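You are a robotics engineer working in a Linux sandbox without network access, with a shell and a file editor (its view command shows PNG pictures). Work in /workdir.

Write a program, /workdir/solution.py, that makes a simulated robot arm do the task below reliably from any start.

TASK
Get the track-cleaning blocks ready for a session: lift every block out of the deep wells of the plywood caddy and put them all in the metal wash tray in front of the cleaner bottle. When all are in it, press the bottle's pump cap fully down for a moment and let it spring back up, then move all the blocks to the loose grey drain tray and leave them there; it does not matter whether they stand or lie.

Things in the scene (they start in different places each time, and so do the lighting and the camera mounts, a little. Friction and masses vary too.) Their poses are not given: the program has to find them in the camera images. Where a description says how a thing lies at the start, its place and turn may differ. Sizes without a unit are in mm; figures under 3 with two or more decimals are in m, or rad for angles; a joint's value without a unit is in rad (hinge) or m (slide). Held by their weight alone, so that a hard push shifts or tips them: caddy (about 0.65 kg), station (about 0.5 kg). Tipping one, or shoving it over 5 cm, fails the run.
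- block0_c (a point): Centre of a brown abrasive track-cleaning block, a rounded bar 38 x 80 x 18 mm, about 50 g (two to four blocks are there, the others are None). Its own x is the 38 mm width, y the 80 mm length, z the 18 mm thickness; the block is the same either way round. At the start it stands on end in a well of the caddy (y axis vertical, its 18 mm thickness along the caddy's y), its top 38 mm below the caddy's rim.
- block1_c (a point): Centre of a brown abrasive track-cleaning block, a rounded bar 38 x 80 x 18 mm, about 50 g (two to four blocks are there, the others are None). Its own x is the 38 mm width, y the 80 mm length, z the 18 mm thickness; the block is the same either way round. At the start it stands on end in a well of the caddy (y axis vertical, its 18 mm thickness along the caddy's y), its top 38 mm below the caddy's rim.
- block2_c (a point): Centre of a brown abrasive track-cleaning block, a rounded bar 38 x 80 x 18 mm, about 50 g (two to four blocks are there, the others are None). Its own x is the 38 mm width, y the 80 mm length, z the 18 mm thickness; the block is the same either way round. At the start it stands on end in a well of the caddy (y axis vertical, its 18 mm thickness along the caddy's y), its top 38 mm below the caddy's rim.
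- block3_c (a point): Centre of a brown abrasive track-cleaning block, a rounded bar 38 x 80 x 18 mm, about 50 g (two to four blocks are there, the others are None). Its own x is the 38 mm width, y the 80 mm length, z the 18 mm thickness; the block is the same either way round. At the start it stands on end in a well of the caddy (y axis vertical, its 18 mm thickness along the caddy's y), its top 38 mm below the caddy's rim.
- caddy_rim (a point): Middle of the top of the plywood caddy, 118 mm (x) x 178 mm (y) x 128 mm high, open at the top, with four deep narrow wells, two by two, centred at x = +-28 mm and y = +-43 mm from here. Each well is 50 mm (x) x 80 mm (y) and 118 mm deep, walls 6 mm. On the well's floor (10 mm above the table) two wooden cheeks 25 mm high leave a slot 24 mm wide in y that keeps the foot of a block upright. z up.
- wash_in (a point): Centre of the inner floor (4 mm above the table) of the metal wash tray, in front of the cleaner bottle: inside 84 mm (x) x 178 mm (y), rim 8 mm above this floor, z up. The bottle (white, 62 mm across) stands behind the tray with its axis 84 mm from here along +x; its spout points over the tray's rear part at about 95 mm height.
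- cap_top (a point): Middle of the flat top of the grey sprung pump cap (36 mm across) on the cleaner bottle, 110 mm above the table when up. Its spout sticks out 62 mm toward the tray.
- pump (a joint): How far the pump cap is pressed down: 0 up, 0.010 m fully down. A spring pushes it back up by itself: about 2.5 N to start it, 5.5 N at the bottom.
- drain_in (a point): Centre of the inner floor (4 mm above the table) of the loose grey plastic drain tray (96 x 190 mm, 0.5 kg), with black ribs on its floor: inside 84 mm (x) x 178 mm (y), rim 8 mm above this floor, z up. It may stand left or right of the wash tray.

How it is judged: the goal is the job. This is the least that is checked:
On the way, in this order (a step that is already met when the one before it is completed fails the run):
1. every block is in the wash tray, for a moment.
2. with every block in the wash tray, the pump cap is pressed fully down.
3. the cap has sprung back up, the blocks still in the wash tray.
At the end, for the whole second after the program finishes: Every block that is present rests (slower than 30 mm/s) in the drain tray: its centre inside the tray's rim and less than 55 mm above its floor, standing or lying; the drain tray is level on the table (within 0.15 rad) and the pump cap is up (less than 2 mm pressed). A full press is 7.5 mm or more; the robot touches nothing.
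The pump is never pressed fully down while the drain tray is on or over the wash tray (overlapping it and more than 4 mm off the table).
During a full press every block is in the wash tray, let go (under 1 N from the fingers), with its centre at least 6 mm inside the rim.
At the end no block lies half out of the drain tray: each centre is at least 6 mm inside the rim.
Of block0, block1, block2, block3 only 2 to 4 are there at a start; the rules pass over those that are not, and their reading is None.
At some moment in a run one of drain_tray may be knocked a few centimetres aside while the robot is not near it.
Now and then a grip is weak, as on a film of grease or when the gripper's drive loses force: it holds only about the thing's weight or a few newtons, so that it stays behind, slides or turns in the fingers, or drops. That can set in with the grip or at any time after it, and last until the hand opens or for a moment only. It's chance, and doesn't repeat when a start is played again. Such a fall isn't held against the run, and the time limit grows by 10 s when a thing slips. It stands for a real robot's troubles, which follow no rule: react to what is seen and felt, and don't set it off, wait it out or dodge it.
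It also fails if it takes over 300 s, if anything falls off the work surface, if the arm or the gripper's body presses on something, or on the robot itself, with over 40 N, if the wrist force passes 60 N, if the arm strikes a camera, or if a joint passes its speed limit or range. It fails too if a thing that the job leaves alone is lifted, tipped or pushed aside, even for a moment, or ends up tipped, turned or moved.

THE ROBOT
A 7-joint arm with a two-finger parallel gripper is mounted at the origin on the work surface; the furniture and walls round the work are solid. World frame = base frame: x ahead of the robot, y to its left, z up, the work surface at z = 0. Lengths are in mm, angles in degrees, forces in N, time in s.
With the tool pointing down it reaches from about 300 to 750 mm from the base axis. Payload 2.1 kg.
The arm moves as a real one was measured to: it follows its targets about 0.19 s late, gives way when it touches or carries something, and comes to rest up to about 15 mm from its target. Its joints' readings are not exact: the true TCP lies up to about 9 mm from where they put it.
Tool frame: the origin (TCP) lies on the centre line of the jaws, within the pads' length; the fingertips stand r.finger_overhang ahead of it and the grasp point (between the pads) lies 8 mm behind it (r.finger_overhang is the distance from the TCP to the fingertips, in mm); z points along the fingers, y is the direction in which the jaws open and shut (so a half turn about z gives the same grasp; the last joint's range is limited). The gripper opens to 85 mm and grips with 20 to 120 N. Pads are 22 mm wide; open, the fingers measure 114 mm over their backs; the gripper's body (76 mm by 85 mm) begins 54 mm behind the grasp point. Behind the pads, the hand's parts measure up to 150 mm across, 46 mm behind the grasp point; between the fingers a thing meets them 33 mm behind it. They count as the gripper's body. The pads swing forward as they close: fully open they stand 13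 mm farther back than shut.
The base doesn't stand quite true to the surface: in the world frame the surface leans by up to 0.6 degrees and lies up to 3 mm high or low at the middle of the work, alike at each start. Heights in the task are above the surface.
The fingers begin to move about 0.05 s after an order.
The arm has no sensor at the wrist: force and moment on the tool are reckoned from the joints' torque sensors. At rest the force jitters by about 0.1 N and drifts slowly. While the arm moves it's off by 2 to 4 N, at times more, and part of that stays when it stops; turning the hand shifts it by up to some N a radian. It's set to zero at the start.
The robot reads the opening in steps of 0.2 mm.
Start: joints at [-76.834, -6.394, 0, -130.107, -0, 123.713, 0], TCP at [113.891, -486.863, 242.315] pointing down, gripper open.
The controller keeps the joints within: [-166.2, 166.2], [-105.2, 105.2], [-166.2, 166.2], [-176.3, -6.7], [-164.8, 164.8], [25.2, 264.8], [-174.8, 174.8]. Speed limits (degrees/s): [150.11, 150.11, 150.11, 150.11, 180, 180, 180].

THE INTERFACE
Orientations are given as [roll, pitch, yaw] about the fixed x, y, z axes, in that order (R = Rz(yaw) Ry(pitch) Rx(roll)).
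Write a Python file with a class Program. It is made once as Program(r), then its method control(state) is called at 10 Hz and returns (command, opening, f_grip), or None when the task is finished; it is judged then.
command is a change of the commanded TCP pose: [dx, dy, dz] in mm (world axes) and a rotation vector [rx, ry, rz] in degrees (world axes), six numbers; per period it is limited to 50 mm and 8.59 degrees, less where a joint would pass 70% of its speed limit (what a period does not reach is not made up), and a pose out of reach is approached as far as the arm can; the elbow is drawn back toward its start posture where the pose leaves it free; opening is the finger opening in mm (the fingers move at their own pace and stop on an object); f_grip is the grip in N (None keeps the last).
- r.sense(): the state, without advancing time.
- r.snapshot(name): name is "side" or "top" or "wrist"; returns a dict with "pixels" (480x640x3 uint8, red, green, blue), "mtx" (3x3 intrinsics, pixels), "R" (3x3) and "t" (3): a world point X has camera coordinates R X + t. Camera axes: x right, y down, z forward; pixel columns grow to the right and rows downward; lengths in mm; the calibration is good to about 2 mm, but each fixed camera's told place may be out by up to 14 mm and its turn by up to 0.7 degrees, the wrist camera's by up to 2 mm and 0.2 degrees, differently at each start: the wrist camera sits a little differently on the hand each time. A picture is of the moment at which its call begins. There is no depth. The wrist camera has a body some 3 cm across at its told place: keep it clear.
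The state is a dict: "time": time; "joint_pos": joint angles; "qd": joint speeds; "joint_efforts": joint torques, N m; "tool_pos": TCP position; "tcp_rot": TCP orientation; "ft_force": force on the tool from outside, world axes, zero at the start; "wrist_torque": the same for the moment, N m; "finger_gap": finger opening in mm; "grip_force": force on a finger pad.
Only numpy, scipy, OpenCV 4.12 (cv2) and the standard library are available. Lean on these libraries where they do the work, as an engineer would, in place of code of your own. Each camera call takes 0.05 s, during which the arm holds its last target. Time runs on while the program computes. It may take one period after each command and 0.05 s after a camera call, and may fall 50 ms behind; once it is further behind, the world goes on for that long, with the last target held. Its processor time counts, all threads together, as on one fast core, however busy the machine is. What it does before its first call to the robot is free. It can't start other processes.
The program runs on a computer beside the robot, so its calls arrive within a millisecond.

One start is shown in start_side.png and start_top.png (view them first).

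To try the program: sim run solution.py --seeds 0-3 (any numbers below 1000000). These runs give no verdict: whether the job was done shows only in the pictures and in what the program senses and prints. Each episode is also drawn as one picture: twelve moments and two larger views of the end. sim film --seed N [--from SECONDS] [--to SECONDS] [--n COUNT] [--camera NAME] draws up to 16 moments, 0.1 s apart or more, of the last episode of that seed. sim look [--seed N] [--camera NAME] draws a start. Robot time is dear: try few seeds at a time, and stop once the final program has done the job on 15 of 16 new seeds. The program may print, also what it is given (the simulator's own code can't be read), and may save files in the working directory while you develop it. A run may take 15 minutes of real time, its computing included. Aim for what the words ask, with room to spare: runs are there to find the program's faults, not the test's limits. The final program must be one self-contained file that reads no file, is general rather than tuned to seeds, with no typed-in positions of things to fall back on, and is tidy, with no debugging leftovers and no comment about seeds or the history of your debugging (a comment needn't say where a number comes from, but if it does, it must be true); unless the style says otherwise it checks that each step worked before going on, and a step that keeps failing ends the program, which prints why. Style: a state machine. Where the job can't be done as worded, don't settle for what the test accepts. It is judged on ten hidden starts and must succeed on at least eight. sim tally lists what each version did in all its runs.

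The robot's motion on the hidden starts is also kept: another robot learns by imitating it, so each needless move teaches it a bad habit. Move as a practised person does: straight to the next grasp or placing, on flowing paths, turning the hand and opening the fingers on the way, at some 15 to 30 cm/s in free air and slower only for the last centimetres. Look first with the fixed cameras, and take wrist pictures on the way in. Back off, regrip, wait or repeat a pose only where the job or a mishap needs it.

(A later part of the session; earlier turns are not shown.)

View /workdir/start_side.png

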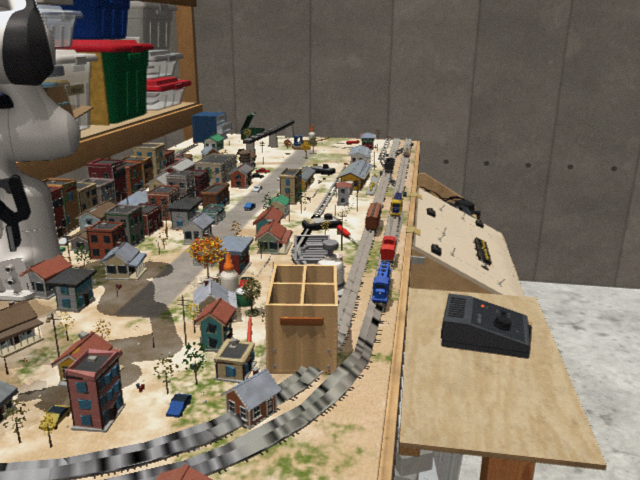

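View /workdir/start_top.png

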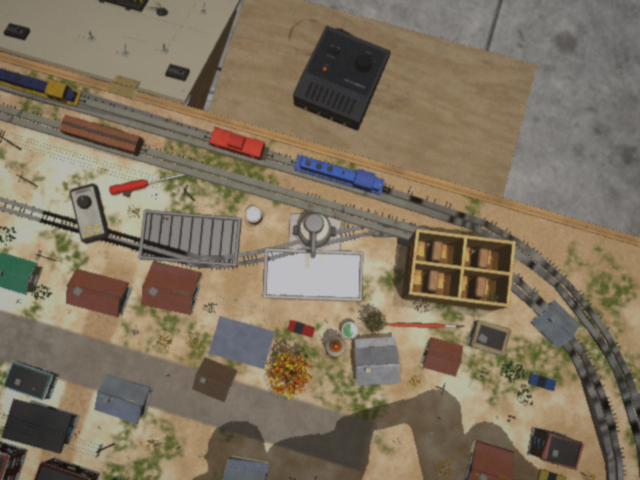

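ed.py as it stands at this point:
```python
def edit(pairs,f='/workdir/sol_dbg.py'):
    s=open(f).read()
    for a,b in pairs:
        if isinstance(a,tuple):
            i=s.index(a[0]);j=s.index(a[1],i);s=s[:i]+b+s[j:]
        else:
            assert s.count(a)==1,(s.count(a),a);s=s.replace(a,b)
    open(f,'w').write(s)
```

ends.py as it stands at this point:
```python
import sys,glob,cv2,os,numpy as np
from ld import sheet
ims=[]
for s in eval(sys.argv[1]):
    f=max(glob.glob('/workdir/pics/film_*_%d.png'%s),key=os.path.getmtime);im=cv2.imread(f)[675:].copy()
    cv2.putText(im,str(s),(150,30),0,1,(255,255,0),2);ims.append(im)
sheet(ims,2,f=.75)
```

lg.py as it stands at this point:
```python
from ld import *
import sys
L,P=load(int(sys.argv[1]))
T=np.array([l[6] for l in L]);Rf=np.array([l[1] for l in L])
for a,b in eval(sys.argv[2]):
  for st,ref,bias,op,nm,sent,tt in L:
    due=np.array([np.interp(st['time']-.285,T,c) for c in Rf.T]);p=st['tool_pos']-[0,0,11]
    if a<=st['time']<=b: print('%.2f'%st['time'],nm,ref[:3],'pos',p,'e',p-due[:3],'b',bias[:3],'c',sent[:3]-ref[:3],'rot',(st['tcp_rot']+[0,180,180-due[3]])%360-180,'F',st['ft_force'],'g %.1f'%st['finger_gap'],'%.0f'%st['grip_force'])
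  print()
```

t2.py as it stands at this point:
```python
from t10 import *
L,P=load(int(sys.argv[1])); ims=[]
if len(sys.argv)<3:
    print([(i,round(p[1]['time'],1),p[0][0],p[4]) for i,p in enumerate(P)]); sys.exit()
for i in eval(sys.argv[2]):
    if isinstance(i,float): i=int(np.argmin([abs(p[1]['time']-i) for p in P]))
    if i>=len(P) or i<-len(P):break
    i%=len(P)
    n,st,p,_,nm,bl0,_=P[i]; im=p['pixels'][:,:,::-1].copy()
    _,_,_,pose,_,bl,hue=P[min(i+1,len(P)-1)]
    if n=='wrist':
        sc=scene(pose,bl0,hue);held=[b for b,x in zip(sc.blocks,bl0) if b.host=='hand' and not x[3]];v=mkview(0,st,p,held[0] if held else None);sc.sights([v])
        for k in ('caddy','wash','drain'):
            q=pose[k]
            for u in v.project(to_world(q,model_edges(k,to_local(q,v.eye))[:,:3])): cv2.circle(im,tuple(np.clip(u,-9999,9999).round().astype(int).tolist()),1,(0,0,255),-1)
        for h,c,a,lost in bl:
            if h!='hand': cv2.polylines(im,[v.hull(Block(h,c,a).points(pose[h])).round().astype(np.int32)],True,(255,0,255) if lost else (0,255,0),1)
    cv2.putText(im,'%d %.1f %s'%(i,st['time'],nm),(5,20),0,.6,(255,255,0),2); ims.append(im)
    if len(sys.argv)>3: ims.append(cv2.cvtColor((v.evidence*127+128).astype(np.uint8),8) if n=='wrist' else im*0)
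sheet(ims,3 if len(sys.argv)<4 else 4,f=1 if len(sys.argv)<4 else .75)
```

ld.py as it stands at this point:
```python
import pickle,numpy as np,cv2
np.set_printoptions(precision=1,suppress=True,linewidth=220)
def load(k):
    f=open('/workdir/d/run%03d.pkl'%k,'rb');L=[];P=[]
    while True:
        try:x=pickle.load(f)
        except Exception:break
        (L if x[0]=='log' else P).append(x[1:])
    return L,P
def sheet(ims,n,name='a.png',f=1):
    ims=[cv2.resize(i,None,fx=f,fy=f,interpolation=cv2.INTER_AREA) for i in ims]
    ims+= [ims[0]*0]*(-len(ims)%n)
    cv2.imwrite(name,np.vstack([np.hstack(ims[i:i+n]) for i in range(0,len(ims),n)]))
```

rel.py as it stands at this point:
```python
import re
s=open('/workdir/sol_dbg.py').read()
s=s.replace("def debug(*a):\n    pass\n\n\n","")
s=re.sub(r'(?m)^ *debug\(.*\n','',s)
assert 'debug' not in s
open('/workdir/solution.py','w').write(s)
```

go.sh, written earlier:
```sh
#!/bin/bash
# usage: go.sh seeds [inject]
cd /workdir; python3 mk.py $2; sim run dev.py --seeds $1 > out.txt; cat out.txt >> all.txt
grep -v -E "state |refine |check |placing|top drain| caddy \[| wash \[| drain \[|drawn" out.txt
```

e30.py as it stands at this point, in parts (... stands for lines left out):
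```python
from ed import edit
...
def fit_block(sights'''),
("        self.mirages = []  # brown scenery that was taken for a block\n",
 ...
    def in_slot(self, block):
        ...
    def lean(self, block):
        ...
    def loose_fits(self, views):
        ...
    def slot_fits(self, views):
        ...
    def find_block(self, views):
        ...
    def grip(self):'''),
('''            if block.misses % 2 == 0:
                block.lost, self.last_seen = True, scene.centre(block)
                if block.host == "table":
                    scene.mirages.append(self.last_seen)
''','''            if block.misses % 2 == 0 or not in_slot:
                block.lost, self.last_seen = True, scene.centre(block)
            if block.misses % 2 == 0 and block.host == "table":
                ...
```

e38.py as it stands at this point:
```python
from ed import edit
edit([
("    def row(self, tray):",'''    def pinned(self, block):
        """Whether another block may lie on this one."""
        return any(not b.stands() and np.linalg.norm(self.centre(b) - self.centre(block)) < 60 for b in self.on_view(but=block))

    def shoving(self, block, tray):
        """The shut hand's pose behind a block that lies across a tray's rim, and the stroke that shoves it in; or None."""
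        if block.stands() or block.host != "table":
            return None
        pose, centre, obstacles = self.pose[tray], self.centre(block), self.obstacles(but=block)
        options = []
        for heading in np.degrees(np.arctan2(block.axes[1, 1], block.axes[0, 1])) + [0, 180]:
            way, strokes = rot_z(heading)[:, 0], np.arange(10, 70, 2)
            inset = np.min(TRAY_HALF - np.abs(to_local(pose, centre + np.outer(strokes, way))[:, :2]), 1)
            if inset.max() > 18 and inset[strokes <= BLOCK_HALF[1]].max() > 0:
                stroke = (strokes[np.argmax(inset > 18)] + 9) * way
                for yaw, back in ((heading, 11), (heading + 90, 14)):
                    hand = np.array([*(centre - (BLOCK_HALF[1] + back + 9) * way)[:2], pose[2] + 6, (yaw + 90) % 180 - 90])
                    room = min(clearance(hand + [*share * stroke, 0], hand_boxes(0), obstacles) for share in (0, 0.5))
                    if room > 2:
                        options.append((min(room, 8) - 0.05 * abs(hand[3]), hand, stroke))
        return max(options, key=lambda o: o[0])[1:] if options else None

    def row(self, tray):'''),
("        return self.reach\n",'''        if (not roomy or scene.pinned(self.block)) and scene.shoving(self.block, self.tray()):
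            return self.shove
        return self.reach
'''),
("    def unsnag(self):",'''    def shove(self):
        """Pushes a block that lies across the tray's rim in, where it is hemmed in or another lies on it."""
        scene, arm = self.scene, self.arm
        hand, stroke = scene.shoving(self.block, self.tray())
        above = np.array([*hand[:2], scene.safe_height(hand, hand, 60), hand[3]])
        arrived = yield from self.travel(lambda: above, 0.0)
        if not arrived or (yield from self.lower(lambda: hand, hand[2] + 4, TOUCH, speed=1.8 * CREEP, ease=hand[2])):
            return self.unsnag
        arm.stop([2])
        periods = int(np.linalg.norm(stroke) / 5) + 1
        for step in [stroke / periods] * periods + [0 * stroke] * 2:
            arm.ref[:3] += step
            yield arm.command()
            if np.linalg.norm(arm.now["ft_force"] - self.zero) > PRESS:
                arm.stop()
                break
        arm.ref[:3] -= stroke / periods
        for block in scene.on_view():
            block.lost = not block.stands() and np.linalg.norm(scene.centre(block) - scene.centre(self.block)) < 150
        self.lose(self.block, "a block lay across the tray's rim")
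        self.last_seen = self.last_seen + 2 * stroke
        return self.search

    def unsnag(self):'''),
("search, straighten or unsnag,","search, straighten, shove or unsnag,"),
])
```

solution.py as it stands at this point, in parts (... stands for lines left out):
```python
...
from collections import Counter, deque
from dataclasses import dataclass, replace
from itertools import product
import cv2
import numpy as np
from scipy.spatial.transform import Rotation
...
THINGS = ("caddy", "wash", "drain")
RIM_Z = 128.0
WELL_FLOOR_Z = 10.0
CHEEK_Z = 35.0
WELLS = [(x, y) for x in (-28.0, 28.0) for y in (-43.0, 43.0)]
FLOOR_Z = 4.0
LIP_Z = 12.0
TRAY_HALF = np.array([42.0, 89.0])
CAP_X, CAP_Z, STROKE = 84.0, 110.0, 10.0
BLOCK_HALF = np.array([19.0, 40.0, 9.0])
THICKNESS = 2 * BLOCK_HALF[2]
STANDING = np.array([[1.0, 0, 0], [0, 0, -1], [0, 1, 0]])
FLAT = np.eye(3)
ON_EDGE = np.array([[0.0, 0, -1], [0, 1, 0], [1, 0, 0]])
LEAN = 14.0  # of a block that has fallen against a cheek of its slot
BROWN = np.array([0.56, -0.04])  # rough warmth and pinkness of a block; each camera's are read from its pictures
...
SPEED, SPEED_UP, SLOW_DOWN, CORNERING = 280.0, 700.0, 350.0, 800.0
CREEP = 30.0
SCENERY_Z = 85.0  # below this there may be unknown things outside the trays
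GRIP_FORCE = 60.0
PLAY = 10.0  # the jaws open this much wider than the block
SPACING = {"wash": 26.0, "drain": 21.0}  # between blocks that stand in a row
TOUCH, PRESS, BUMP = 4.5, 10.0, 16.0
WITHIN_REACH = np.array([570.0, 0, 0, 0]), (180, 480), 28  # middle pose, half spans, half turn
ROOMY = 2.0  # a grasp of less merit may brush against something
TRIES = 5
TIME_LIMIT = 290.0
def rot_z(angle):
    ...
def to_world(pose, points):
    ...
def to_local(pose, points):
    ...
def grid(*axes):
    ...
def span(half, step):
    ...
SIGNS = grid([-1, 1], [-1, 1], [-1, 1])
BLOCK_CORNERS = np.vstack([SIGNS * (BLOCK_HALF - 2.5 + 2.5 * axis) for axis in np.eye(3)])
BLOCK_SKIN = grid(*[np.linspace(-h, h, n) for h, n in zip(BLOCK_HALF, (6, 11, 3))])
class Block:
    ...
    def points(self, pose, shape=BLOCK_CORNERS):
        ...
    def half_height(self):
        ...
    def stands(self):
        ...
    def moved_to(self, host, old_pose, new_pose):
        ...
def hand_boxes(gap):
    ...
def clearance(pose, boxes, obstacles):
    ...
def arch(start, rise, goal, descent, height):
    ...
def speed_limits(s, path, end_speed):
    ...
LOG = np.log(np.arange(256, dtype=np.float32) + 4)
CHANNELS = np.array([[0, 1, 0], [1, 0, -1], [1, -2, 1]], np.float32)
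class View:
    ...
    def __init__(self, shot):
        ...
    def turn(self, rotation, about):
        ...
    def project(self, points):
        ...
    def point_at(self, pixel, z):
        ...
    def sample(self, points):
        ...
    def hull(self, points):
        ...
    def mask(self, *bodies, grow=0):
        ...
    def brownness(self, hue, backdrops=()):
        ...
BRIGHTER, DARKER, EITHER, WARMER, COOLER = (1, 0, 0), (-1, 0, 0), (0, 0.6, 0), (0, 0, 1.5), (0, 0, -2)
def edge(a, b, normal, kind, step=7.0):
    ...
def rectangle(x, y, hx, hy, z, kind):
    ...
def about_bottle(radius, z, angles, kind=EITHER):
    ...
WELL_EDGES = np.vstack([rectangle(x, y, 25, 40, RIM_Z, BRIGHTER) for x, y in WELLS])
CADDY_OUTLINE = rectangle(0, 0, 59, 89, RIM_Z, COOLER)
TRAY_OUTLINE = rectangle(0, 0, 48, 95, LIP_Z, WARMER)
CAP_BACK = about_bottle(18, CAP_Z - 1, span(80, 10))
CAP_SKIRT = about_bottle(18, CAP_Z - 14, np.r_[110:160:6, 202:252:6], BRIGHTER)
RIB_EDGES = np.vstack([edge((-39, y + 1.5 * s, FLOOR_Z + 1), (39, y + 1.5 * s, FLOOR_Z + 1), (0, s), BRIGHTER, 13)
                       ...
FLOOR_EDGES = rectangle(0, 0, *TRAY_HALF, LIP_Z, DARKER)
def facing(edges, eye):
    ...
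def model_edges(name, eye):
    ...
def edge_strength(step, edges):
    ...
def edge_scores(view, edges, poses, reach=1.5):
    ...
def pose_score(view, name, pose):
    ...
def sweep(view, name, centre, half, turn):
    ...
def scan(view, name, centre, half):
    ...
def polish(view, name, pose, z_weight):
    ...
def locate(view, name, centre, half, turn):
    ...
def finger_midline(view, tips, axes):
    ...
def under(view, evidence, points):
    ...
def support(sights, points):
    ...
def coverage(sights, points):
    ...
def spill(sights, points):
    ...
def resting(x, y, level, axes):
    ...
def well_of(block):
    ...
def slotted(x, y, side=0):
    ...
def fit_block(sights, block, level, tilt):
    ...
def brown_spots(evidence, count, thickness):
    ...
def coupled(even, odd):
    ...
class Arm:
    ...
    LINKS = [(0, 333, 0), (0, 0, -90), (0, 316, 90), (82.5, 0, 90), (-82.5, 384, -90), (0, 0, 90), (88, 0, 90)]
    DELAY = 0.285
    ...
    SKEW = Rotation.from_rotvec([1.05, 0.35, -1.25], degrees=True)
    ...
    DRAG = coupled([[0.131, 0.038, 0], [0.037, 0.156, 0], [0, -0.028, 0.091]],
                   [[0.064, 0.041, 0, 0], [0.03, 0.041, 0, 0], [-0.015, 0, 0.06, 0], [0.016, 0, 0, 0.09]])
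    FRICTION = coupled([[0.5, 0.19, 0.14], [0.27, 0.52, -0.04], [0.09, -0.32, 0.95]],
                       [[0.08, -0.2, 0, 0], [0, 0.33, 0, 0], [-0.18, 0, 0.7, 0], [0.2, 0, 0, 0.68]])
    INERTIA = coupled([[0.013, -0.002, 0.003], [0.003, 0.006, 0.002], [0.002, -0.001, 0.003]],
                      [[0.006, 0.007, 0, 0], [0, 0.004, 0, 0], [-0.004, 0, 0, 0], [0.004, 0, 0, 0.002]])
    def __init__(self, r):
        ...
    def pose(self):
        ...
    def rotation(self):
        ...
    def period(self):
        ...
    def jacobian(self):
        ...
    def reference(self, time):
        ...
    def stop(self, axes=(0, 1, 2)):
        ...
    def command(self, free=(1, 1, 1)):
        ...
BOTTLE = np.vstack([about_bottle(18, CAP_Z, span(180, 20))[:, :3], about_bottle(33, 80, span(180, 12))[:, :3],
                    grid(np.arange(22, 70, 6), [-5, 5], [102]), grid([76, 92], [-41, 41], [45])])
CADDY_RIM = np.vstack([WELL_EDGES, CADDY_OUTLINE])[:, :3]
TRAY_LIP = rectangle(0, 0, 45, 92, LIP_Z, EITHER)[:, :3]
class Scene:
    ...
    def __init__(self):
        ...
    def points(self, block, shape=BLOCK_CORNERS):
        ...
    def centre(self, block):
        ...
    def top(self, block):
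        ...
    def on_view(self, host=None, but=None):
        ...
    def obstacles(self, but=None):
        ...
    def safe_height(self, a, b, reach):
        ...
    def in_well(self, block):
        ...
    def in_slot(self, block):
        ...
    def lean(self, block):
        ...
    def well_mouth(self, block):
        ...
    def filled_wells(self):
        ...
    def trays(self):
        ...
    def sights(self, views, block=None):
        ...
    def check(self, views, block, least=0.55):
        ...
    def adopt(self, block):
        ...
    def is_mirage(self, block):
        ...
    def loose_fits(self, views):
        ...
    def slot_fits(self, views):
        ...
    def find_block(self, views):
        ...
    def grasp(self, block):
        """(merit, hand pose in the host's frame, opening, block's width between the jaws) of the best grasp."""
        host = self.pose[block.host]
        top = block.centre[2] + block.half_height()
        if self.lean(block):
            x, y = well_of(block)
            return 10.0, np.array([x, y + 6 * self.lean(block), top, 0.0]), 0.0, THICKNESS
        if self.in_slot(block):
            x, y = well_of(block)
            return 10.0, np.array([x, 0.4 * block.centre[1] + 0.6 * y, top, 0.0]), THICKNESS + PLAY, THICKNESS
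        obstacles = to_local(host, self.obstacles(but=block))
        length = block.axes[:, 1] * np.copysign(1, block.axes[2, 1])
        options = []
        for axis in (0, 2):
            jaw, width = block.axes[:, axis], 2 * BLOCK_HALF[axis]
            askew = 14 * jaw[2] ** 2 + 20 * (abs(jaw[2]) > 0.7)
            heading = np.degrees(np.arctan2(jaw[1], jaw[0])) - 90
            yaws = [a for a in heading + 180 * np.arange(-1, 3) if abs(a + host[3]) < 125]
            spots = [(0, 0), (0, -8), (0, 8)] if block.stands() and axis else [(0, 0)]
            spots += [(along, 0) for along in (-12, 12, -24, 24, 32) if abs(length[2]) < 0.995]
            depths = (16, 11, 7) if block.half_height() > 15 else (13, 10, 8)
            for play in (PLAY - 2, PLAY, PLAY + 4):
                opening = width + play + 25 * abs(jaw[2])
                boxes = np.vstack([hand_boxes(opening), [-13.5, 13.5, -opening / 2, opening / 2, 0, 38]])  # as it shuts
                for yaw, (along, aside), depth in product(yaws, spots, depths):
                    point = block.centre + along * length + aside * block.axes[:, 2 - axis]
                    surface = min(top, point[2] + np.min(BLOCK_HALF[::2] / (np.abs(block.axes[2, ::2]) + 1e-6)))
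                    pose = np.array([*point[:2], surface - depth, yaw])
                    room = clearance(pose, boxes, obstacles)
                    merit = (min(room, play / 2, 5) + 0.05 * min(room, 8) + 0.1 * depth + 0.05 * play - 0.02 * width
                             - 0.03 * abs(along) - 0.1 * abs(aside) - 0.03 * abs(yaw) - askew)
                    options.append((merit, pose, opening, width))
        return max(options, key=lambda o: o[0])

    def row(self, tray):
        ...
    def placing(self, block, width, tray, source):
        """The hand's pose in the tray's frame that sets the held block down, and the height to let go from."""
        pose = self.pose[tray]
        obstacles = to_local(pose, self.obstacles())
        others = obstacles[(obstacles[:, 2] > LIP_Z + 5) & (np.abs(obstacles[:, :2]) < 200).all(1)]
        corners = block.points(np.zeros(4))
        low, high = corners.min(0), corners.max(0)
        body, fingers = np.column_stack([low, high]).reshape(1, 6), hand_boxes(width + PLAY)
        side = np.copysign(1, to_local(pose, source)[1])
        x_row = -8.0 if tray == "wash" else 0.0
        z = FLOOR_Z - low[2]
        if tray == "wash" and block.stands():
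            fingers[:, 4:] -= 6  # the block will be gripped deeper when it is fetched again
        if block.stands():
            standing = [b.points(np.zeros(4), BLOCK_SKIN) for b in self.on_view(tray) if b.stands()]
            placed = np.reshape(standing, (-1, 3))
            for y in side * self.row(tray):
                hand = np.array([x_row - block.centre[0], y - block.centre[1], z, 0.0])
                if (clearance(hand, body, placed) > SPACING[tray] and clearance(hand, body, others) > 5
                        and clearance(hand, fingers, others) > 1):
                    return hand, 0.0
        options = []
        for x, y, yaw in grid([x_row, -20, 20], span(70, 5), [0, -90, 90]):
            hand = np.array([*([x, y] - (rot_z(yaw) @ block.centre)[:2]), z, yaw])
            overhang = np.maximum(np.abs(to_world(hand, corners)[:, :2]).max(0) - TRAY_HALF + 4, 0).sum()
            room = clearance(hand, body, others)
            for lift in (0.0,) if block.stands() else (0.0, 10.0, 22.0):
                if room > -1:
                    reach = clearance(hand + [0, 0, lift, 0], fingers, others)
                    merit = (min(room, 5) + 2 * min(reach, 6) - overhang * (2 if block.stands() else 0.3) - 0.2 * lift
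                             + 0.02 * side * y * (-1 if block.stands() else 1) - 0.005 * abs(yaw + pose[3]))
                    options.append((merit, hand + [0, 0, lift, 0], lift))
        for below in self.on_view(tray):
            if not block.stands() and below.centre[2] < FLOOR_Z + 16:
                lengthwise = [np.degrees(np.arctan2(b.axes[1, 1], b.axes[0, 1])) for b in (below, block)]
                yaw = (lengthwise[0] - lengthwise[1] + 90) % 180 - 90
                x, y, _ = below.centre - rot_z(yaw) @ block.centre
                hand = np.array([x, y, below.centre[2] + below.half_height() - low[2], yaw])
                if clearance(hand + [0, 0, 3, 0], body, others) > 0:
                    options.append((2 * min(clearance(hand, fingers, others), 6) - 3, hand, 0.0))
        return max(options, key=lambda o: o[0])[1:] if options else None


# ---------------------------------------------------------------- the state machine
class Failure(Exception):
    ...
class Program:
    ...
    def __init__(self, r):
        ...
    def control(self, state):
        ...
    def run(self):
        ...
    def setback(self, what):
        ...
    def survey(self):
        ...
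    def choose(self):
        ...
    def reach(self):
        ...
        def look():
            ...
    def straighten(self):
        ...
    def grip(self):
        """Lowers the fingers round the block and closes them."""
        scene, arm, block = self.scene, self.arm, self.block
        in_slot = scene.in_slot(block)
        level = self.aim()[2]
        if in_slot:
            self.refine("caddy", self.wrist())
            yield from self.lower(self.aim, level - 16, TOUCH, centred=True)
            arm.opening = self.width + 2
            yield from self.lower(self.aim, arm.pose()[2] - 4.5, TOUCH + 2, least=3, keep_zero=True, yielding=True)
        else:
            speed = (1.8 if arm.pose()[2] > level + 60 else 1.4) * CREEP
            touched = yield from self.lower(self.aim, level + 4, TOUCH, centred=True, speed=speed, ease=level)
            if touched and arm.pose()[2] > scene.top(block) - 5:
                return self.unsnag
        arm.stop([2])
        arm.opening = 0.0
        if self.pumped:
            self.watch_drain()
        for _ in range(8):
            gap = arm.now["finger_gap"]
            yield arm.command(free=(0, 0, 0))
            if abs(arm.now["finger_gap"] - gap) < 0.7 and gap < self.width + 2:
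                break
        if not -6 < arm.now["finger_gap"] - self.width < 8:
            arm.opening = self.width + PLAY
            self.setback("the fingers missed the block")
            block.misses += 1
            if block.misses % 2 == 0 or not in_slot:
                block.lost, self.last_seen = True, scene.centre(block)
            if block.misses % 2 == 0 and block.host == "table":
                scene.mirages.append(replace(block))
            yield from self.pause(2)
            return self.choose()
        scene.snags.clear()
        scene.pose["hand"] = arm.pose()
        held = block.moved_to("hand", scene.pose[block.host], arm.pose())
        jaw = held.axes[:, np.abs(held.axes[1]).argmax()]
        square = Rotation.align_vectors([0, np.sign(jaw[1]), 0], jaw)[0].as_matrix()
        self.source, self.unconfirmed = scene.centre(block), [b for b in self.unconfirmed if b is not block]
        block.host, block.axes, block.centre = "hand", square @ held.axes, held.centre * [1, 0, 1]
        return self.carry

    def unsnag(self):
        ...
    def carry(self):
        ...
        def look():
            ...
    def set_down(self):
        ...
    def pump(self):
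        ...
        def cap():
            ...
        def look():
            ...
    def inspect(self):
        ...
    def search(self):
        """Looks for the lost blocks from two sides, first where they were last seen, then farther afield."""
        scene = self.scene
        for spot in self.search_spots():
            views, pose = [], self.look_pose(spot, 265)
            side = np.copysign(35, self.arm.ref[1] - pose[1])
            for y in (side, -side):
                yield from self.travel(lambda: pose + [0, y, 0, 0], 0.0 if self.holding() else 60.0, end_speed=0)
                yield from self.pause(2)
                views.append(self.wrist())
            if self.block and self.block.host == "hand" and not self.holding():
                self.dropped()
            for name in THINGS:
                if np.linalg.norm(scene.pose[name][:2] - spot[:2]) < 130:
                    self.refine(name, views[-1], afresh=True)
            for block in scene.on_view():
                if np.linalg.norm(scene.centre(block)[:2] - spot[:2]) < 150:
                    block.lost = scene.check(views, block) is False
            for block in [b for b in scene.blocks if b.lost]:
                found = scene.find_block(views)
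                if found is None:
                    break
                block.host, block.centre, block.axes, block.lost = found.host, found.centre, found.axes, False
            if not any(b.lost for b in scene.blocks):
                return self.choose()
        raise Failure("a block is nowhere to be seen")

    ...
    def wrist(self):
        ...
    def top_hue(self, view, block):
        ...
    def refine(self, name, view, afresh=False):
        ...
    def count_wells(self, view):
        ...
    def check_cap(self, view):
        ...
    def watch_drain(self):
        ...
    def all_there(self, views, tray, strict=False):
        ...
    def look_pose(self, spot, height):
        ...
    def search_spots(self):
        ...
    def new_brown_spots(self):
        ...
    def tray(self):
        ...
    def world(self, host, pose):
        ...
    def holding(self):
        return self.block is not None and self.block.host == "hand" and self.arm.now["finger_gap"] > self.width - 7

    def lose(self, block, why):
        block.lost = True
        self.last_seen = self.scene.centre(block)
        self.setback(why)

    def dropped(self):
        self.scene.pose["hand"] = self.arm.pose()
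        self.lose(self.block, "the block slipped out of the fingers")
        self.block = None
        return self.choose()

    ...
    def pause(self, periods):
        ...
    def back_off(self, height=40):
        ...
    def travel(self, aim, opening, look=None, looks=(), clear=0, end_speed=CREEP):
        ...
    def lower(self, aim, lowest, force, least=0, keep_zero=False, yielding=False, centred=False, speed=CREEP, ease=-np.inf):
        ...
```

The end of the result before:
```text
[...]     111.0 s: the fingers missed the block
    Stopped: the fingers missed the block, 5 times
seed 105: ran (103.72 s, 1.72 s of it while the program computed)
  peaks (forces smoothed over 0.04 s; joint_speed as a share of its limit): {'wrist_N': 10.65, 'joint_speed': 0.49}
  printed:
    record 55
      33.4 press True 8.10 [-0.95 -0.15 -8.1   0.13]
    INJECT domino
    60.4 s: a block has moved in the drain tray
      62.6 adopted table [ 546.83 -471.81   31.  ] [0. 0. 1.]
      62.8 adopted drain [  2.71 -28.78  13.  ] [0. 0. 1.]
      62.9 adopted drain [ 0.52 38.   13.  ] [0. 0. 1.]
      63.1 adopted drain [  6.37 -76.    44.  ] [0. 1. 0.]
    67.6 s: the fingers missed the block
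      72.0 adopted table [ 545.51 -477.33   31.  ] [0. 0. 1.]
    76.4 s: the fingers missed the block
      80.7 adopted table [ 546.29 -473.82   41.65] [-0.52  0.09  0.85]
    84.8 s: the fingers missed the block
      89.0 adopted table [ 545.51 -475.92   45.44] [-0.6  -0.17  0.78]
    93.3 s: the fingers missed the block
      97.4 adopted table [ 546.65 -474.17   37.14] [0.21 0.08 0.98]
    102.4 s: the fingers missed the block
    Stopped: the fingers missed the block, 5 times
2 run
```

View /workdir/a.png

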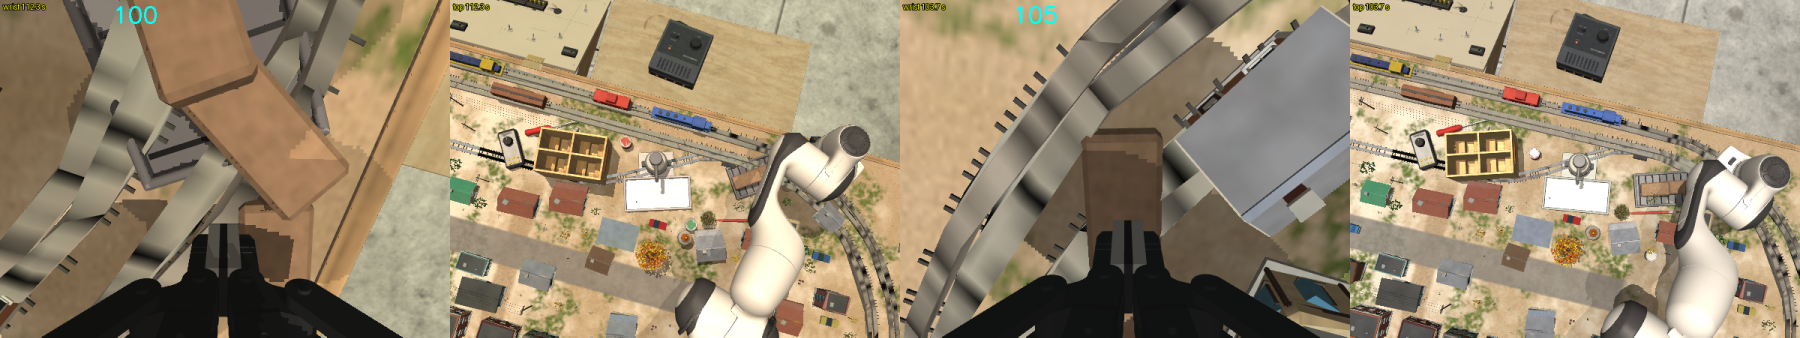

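```bash
cd /workdir && cat > e40.py <<'E'
from ed import edit
edit([
("                    pose = np.array([*point[:2], surface - depth, yaw])\n",
 "                    if block.misses and block.host == \"table\" and not block.stands():\n                        surface = min(surface, 2 + 2 * block.half_height(), max(surface - 25, 20))  # it may lie lower than it looks\n                    pose = np.array([*point[:2], surface - depth, yaw])\n"),
("                        surface = min(surface, 2 + 2 * block.half_height(), max(surface - 25, 20))  # it may lie lower than it looks\n",
 "                        surface = min(surface, THICKNESS + 3)  # it may lie lower than it looks\n"),
("        scene.snags.clear()\n","        scene.snags.clear()\n        block.misses = 0\n"),
])
E
python3 e40.py; ./go.sh 105 inj5.py | grep -v " 0\.[0-9] \[" | tail -22; python3 ends.py "[105]"
```

View /workdir/a.png

```text
seed 105: ran (69.59 s, 0.99 s of it while the program computed)
  peaks (forces smoothed over 0.04 s; joint_speed as a share of its limit): {'wrist_N': 11.01, 'joint_speed': 0.38}
  printed:
    record 57
      5.8 grip [ 1.72 -0.74 -6.78 -0.38] 15.94
      13.0 grip [ 2.05 -0.82 -6.99 -0.03] 15.94
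      20.4 grip [ 2.71 -0.62 -6.71 -0.1 ] 15.94
      27.7 grip [ 1.99 -0.46 -7.12 -0.04] 15.94
      33.6 press True 8.07 [-0.7  -0.09 -8.07  0.13]
      35.8 grip [-0.28  1.27 -3.7   0.11] 16.77
      42.2 grip [ 0.45 -1.02 -3.24 -0.15] 16.77
      49.1 grip [ 0.73 -0.99 -3.42 -0.02] 16.77
      55.6 grip [ 0.36 -0.74 -2.92 -0.12] 16.77
    INJECT domino
    60.7 s: a block has moved in the drain tray
      62.9 adopted table [ 545.84 -476.83   11.  ] [0. 0. 1.]
      63.2 adopted drain [ -0.57 -19.39  44.18] [ 0.09 -0.34  0.94]
      63.4 adopted drain [ 2.64 48.2  13.  ] [0. 0. 1.]
      63.5 adopted drain [  7.59 -71.93  44.  ] [0. 1. 0.]
      68.2 grip [ 1.65 -1.34  0.73  0.45] 36.64
    Stopped: no room for the block in the drain tray
1 run
```

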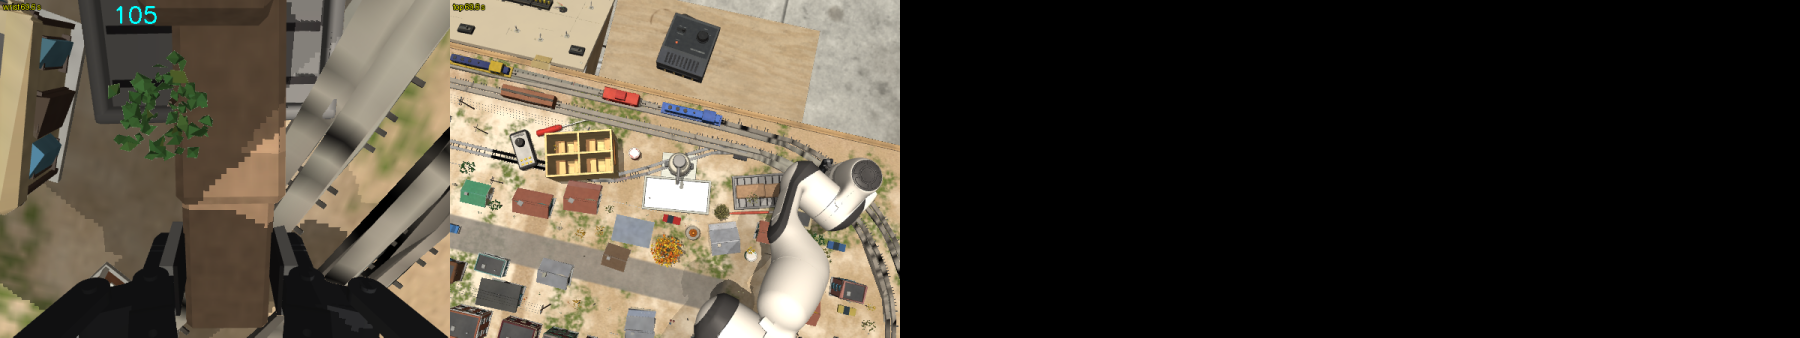

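```bash
cd /workdir && cat > e41.py <<'E'
from ed import edit
edit([
(("            room = clearance(hand, body, others)\n","        return max(options, key=lambda o: o[0])[1:] if options else None\n\n\n# ---"),
'''            merit = (0.02 * side * y * (-1 if block.stands() else 1) - overhang * (2 if block.stands() else 0.3)
                     - 0.005 * abs(yaw + pose[3]) - 0.3 * overreach(to_world(pose, hand[:3])))
            room = clearance(hand, body, others)
            if room < -1:
                # Only a lying block may rest on others, the nearer its middle the better.
                near = to_local(hand, others)
                beneath = near[np.all((near > low - 1)[:, :2] & (near < high + 1)[:, :2], 1)]
                rise = beneath[:, 2].max() - low[2]
                if block.stands() or rise + block.half_height() > 46:
                    continue
                prop = beneath[beneath[:, 2] > beneath[:, 2].max() - 6].mean(0)
                hand[2] += rise
                room = -3 - 0.15 * np.linalg.norm((prop - block.centre)[:2]) - 0.05 * np.hypot(x, y)
            for lift in (0.0,) if block.stands() or room < -1 else (0.0, 10.0, 22.0):
                reach = clearance(hand + [0, 0, lift, 0], fingers, others)
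                options.append((merit + min(room, 5) + 2 * min(reach, 6) - 0.2 * lift, hand + [0, 0, lift, 0], lift))
'''),
])
E
python3 e41.py; ./go.sh 105 inj5.py | grep -v " 0\.[0-9] \[" | tail -n +14; ./go.sh 31,32 inj2.py | grep -v " grip \| 0\.[0-9] \[";  python3 ends.py "[105,31,32]"
```

View /workdir/a.png

```text
    INJECT domino
    60.3 s: a block has moved in the drain tray
      62.6 adopted table [ 547.6  -467.04   31.  ] [0. 0. 1.]
      62.8 adopted drain [  2.73 -28.8   13.  ] [0. 0. 1.]
      63.0 adopted drain [ 2.27 35.98 13.  ] [0. 0. 1.]
      63.2 adopted drain [  3.99 -66.59  46.2 ] [ 0.12  0.99 -0.1 ]
      67.7 grip [-2.1  -1.51 -1.23  0.3 ] 0.00
    67.7 s: the fingers missed the block
      72.1 adopted table [ 547.75 -487.17   11.  ] [0. 0. 1.]
      76.6 grip [ 1.24 -0.71  1.85  0.44] 36.64
    Done: all 4 blocks are washed and in the drain tray.
1 run
seed 31: ran (63.83 s, 0.28 s of it while the program computed)
  peaks (forces smoothed over 0.04 s; joint_speed as a share of its limit): {'wrist_N': 15.18, 'joint_speed': 0.5}
  printed:
    record 59
    INJECT carry 0 at 6.8
    7.2 s: the block slipped out of the fingers
      10.0 adopted table [533.31  60.64  11.  ] [0. 0. 1.]
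      38.3 press True 10.44 [ -0.82   0.81 -10.44  -0.07]
    Done: all 3 blocks are washed and in the drain tray.
seed 32: ran (58.11 s, 0.96 s of it while the program computed)
  peaks (forces smoothed over 0.04 s; joint_speed as a share of its limit): {'wrist_N': 14.4, 'joint_speed': 0.53}
  printed:
    record 60
    INJECT carry 0 at 6.2
    6.6 s: the block slipped out of the fingers
      8.9 adopted table [514.53  66.87  11.  ] [0. 0. 1.]
    12.6 s: the fingers landed on something
      16.6 adopted table [514.36  65.92  11.  ] [0. 0. 1.]
    19.5 s: the fingers landed on something
      23.4 adopted table [514.17  65.92  11.  ] [0. 0. 1.]
    34.2 s: the fingers landed on something
      38.4 adopted table [513.96  66.1   11.  ] [0. 0. 1.]
    41.2 s: the fingers landed on something
      45.2 adopted table [513.9   66.07  11.  ] [0. 0. 1.]
    56.8 s: the fingers landed on something
    Stopped: the fingers landed on something, 5 times
2 run
```

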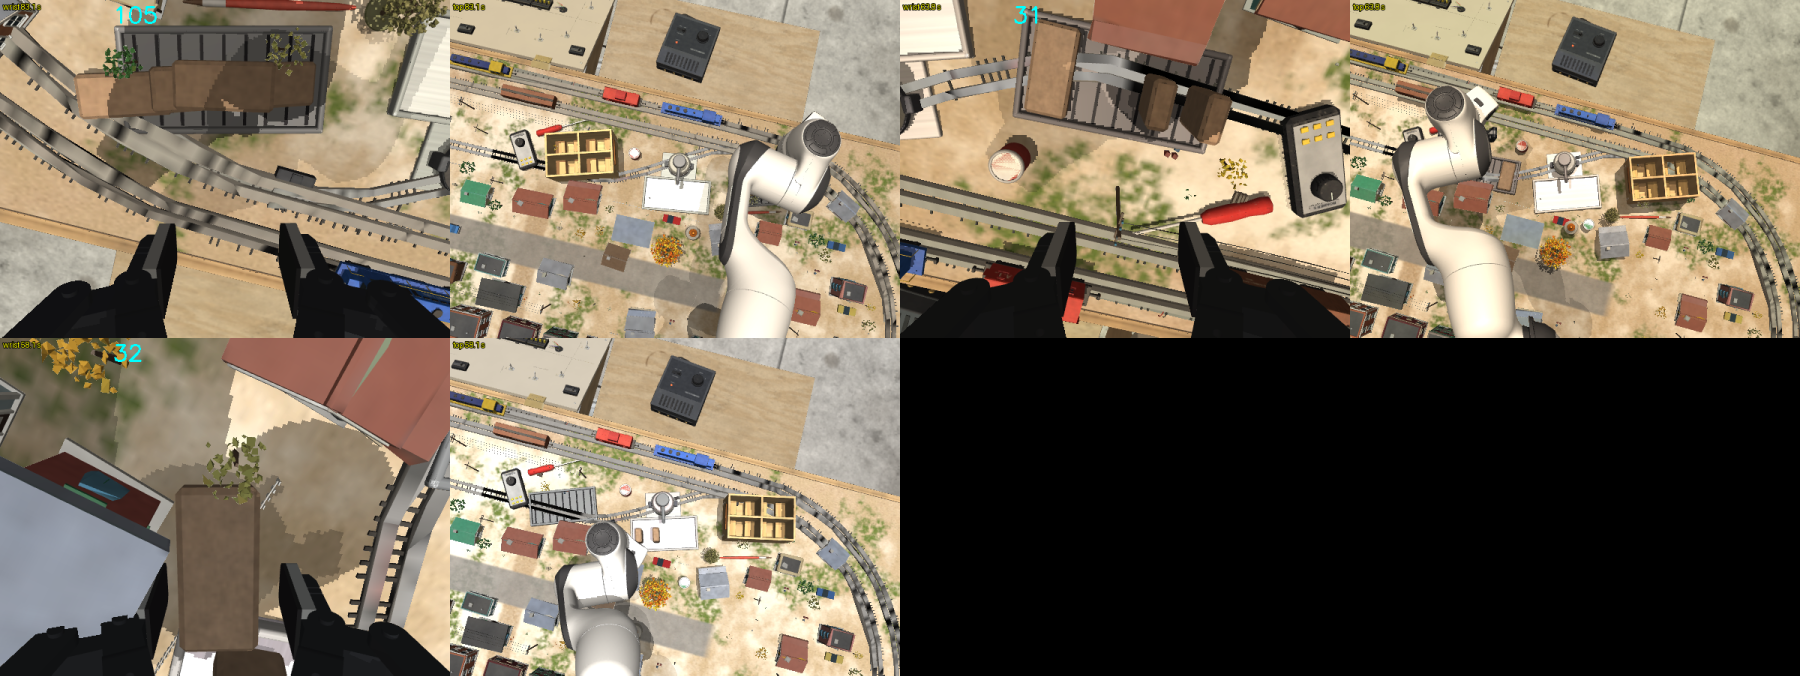

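```bash
cd /workdir && export OMP_NUM_THREADS=1 OPENBLAS_NUM_THREADS=1; python3 lg.py 60 "[(11.9,12.8),(19.1,19.7),(33.8,34.3)]" | sed 's/ e \[.*rot/ rot/'; python3 t2.py 60 "[8.7,10.6,17.9]"; python3 - <<'E'
from ld import *
for k,t in ((60,12.7),(60,19.6),(51,52.6),(39,17.68)):
    L,P=load(k)
    for l in L:
        if t-.45<l[0]['time']<t+.05: print(k,l[1][3].round(),l[0]['ft_force'],l[0]['wrist_torque']*1000)
E
```

View /workdir/a.png

```text
11.96 grip [513.5  66.4  32.2] pos [513.5  66.1  48.1] rot [-0.1 -1.1  0.8] F [-0.2 -1.   0. ] g 52.0 0
12.06 grip [513.5  66.4  26.8] pos [513.9  66.3  43. ] rot [-0.  -1.1  0.8] F [ 0.5 -0.6  1.9] g 52.0 0
12.16 grip [513.5  66.4  21.4] pos [514.   66.1  38. ] rot [ 0.  -1.2  0.9] F [ 0.1 -1.3  1.5] g 52.0 0
12.26 grip [513.5  66.4  16. ] pos [514.   66.   32.9] rot [ 0.1 -1.1  0.9] F [ 0.1 -1.4  1.5] g 52.0 0
12.36 grip [513.5  66.4  10.6] pos [514.   65.9  27.9] rot [ 0.1 -1.2  0.9] F [0.6 0.  0.9] g 52.0 0
12.46 grip [513.5  66.4   5.2] pos [514.   65.8  23.1] rot [ 0.2 -1.2  0.9] F [ 0.1 -0.3  1. ] g 52.0 1
12.56 unsnag [514.1  65.8  21.5] pos [514.1  65.8  18.6] rot [ 0.3 -1.2  1. ] F [ 0.3 -0.4  6.8] g 52.0 4
12.66 unsnag [514.1  65.8  28.6] pos [514.4  65.9  17.8] rot [ 0.3 -1.2  1. ] F [-3.7 -1.5 11.1] g 52.0 5
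12.76 unsnag [514.1  65.8  35.6] pos [515.2  66.   19.1] rot [ 0.4 -1.3  1. ] F [-0.1  0.5 -0.3] g 52.0 0

19.18 grip [505.6  96.   53.8] pos [505.9  95.8  70.2] rot [-0.4 -1.5  0.8] F [ 0.4 -0.6  0.2] g 52.0 0
19.28 grip [505.6  96.   48.4] pos [505.7  95.7  64.8] rot [-0.4 -1.4  0.8] F [ 0.2 -0.6  1. ] g 52.0 0
19.38 grip [505.6  96.   43. ] pos [505.6  95.7  59.4] rot [-0.4 -1.4  0.8] F [-0.5 -0.2  0.9] g 52.0 0
19.48 unsnag [505.8  95.8  59.5] pos [505.8  95.8  56.6] rot [-0.3 -1.4  0.8] F [-6.2 -0.8  9.1] g 52.0 4
19.58 unsnag [505.8  95.8  66.6] pos [505.6  95.8  56.5] rot [-0.3 -1.4  0.8] F [-3.2 -0.7  9.9] g 52.0 5
19.68 unsnag [505.8  95.8  73.6] pos [505.8  95.8  57. ] rot [-0.3 -1.4  0.8] F [-0.4 -0.5 -1.3] g 52.0 0

33.88 grip [513.2  66.9  11.3] pos [514.4  67.3  31.9] rot [ 0.1 -0.8  0.4] F [1.  0.2 1.7] g 52.0 1
33.98 grip [513.2  66.9   5.9] pos [514.4  67.   27. ] rot [ 0.2 -0.8  0.5] F [0.4 0.1 2.6] g 52.0 1
34.08 grip [513.2  66.9   0.5] pos [514.3  66.8  22.1] rot [ 0.2 -0.9  0.6] F [ 1.5 -0.5  1.8] g 52.0 1
34.17 unsnag [514.5  66.6  20.8] pos [514.5  66.6  17.9] rot [ 0.2 -0.9  0.7] F [-2.1 -0.2 15.3] g 52.0 8
34.27 unsnag [514.5  66.6  27.9] pos [514.6  66.6  17.8] rot [ 0.2 -0.9  0.7] F [-4.1  0.2 11.9] g 52.0 6

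60 -76.0 [ 0.1 -1.4  1.5] [-122.  -128.8  -22.1]
60 -76.0 [0.6 0.  0.9] [ -40.  -188.4  -27.1]
60 -76.0 [ 0.1 -0.3  1. ] [ -32.9 -234.1 -103.8]
60 -76.0 [ 0.3 -0.4  6.8] [-70.2 188.4  26.6]
60 -76.0 [-3.7 -1.5 11.1] [-340.7 1271.    -3. ]
60 -76.0 [ 0.4 -0.6  0.2] [46.4 -9.1 53.4]
60 -76.0 [ 0.2 -0.6  1. ] [-80.7   0.3  47.9]
60 -76.0 [-0.5 -0.2  0.9] [-64.4  -6.2 -72. ]
60 -76.0 [-6.2 -0.8  9.1] [-270.5 2014.8  -72. ]
60 -76.0 [-3.2 -0.7  9.9] [-212.7 1129.5  -53.9]
51 88.0 [-4.1  4.9 -0.1] [-883.7 -599.2  807.4]
51 88.0 [-3.   5.   0.8] [-814.1 -512.1  717.4]
51 88.0 [-3.9  4.4  0.8] [-732.  -668.2  732.4]
51 88.0 [-4.2  4.   0.1] [-699.4 -641.   696.3]
51 88.0 [-7.   3.8 10.1] [-812.9  244.8  623.4]
39 -81.0 [-1.4  0.1  0.7] [127.8  20.3 217.2]
39 -81.0 [-1.5  0.3 -1.3] [-56.8   8.4 209. ]
39 -81.0 [-0.5  0.5  0.3] [143.3 -20.8  62.6]
39 -81.0 [-29.1  11.  141.5] [ 1423.6 12303.   -334.2]
39 -81.0 [-6.4  2.4 10.6] [ 371.6 1867.3  121.9]
```

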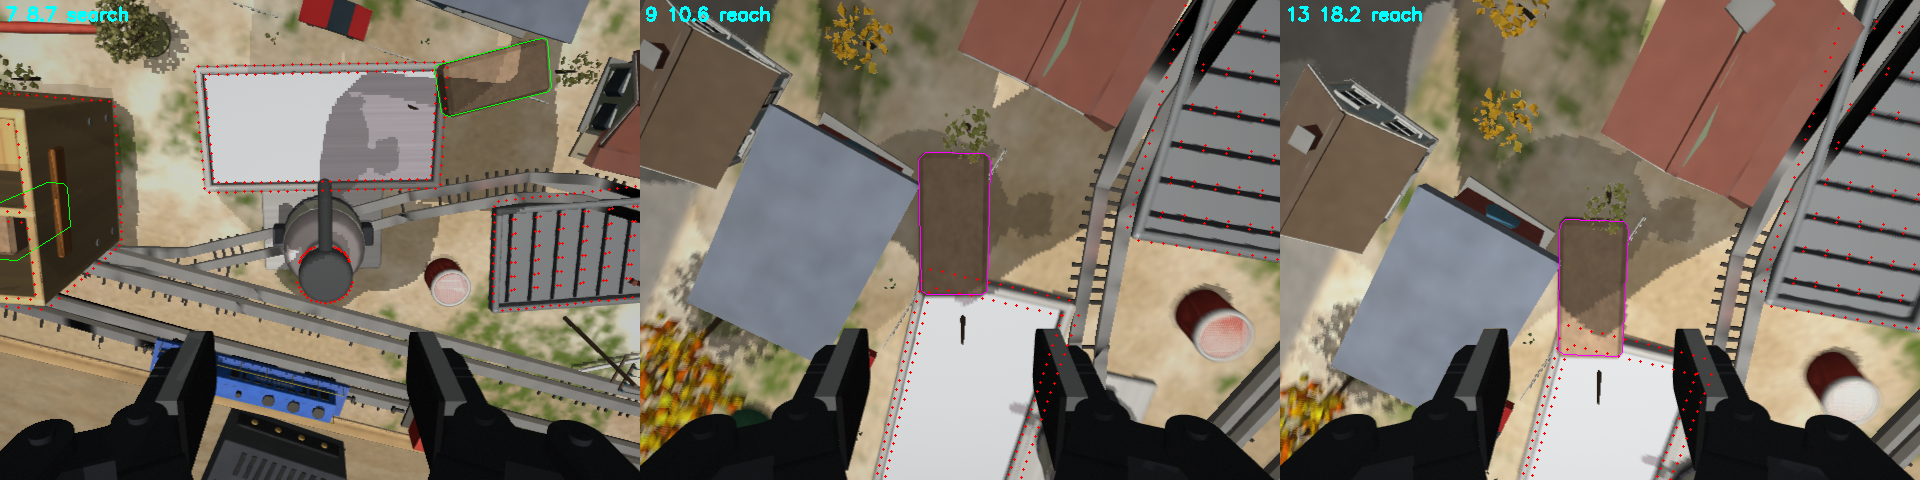

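```bash
cd /workdir && cat > e42.py <<'E'
from ed import edit
edit([
("scene.top(block) - 5:","scene.top(block) - (5 if block.stands() else 0):"),
("        scene.snags.clear()\n        block.misses = 0\n",'''        if block.host == "table":
            scene.snags.clear()
            self.unsettle(block)
        block.misses = 0
'''),
("held.centre * [1, 0, 1]\n        return self.carry\n","held.centre * [1, 0, 1]\n        return self.choose()\n"),
('''        for block in scene.on_view():
            block.lost = not block.stands() and np.linalg.norm(scene.centre(block) - scene.centre(self.block)) < 150
        self.lose(self.block, "a block lay across the tray's rim")
''','''        self.unsettle(self.block)
        self.lose(self.block, "a block lay across the tray's rim")
'''),
("    def dropped(self):",'''    def unsettle(self, block):
        """Moving a block out of a pile moves the others in it, so they are to be looked for afresh."""
        scene = self.scene
        distance = {b: np.linalg.norm(scene.centre(b) - scene.centre(block)) for b in scene.on_view(but=block)}
        pile = [b for b in distance if distance[b] < 190 and b.host != "caddy"]
        if any(distance[b] < 85 for b in pile) and not all(b.stands() for b in pile):
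            self.last_seen = np.mean([scene.centre(b) for b in pile], 0)
            for other in pile:
                other.lost = True

    def dropped(self):'''),
])
E
python3 e42.py; ./go.sh 105 inj5.py | grep -v " 0\.[0-9] \[" | tail -n +14;  python3 ends.py "[105]"; awk 'length>126{print FNR": "length}' sol_dbg.py
```

View /workdir/a.png

```text
      47.5 grip [ 0.56 -0.98 -3.05 -0.13] 16.77
      54.4 grip [ 0.37 -1.02 -3.53 -0.02] 16.77
      60.7 grip [ 0.39 -0.71 -2.58 -0.14] 16.77
    INJECT domino
    65.8 s: a block has moved in the drain tray
      68.0 adopted drain [ -0.33 -21.52  39.83] [ 0.   -0.26  0.97]
      68.2 adopted table [ 547.11 -477.5    11.  ] [0. 0. 1.]
      68.5 adopted drain [ 2.45 44.46 13.  ] [0. 0. 1.]
      68.7 adopted drain [  8.25 -72.84  44.  ] [0. 1. 0.]
      73.4 grip [ 1.62 -1.29  1.    0.46] 36.64
      77.7 adopted drain [  0.04 -25.31  13.  ] [0. 0. 1.]
      77.9 adopted table [ 547.3  -445.89   11.  ] [0. 0. 1.]
      84.6 grip [ 0.31 -0.92 -1.5   0.24] 37.05
    89.7 s: a block has moved in the drain tray
      92.1 adopted table [ 546.02 -203.01   11.  ] [0. 0. 1.]
      95.4 grip [ 3.92 -1.55  2.1   0.02] 36.02
      File "/workdir/dev.py", line 1449, in control
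        s._r.put(('log',st,s.arm.ref.copy(),s.arm.bias.copy(),s.arm.opening,s.nm(),s.arm.sent.copy(),s.arm.trail[-1][0]))
        ~~~~~~~~^^^^^^^^^^^^^^^^^^^^^^^^^^^^^^^^^^^^^^^^^^^^^^^^^^^^^^^^^^^^^^^^^^^^^^^^^^^^^^^^^^^^^^^^^^^^^^^^^^^^^^^^^
      File "/workdir/dev.py", line 1434, in put
        def put(s,x): _pk.dump(x,s.f); s.f.flush()
                                       ~~~~~~~~~^^
    OSError: [Errno 27] File too large
     drain [ -0.78 -21.97  29.69] [0. 0. 1.] 6413.54 0.70 0.98 0.12
      98.5 adopted drain [  0.35 -26.33  13.  ] [0. 0. 1.]
      98.6 adopted drain [ 5.06 50.54 13.  ] [0. 0. 1.]
      98.7 adopted drain [ 2.71 12.1  29.69] [0. 0. 1.]
    Traceback (most recent call last):
      File "/workdir/dev.py", line 1445, in control
        try: out=super().control(st)
                 ~~~~~~~~~~~~~~~^^^^
      File "/workdir/dev.py", line 872, in control
        return next(self.machine, None)
      File "/workdir/dev.py", line 878, in run
      File "/workdir/dev.py", line 1080, in carry
        arrived = yield from self.travel(lambda: self.aim() + [0, 0, 7, 0], 0.0, look, (100, 60))
                  ^^^^^^^^^^^^^^^^^^^^^^^^^^^^^^^^^^^^^^^^^^^^^^^^^^^^^^^^^^^^^^^^^^^^^^^^^^^^^^^
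      File "/workdir/dev.py", line 1384, in travel
        if not look():
               ~~~~^^
      File "/workdir/dev.py", line 1076, in look
        view, first = self.wrist(), self.looks[tray] == earlier
                      ~~~~~~~~~~^^
      File "/workdir/dev.py", line 1180, in wrist
        view, now = View(self.r.snapshot("wrist")), self.arm.now
                         ~~~~~~~~~~~~~~~^^^^^^^^^
      File "/workdir/dev.py", line 1437, in snapshot
        s.put(('pic',n,st,p,{k:np.copy(v) for k,v in sc.pose.items()},s.owner.nm(),[(b.host,b.centre.copy(),b.axes.copy(),b.lost) for b in sc.blocks],sc.hue)); return p
        ~~~~~^^^^^^^^^^^^^^^^^^^^^^^^^^^^^^^^^^^^^^^^^^^^^^^^^^^^^^^^^^^^^^^^^^^^^^^^^^^^^^^^^^^^^^^^^^^^^^^^^^^^^^^^^^^^^^^^^^^^^^^^^^^^^^^^^^^^^^^^^^^^^^^^^
      File "/workdir/dev.py", line 1434, in put
        def put(s,x): _pk.dump(x,s.f); s.f.flush()
                      ~~~~~~~~^^^^^^^
    OSError: [Errno 27] File too large
    
    Exception ignored in: <_io.BufferedWriter name='/workdir/d/run061.pkl'>
    OSError: [Errno 27] File too large
1 run
751: 128
```

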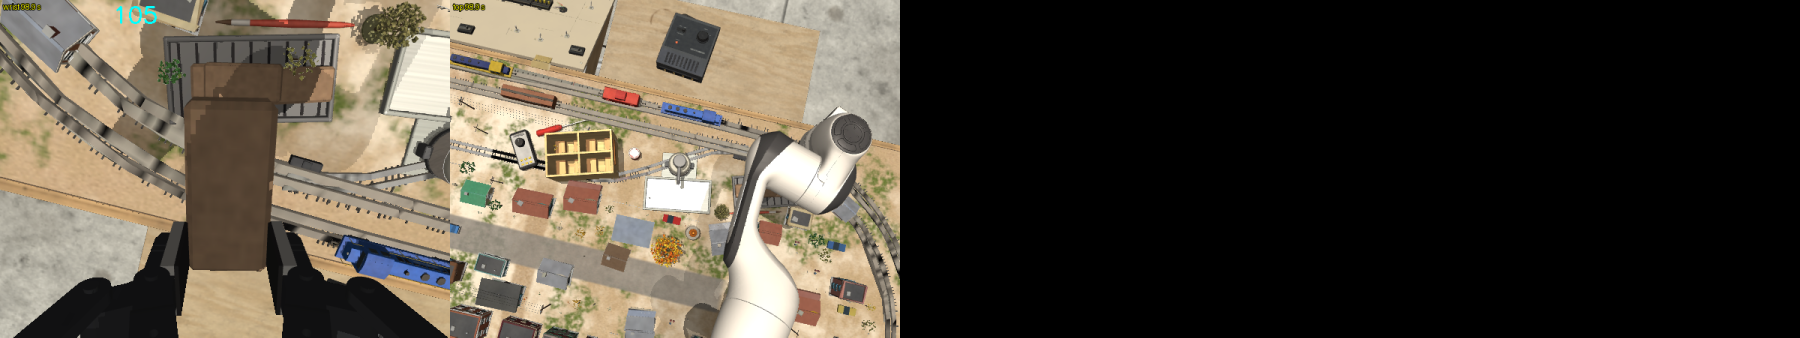

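```bash
cd /workdir && python3 - <<'E'
from ed import edit
edit([('''"""The shut hand's pose behind a block that lies across a tray's rim, and the stroke that shoves it in; or None."""''','''"""The shut hand's pose behind a block that lies across a tray's rim, and the stroke to shove it in; or None."""''')])
E
python3 rel.py; python3 -m pyflakes solution.py; awk 'length>125{print FNR": "$0}' solution.py; grep -n -i "seed\|debug\|open(\|pickle" solution.py; rm -f final.txt; sim run solution.py --seeds 200-205 | grep -v drawn | tee -a final.txt; python3 ends.py "range(200,206)"; sim tally | tail -1
```

View /workdir/a.png

```text
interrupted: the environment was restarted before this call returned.
```

```text
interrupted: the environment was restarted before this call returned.
```

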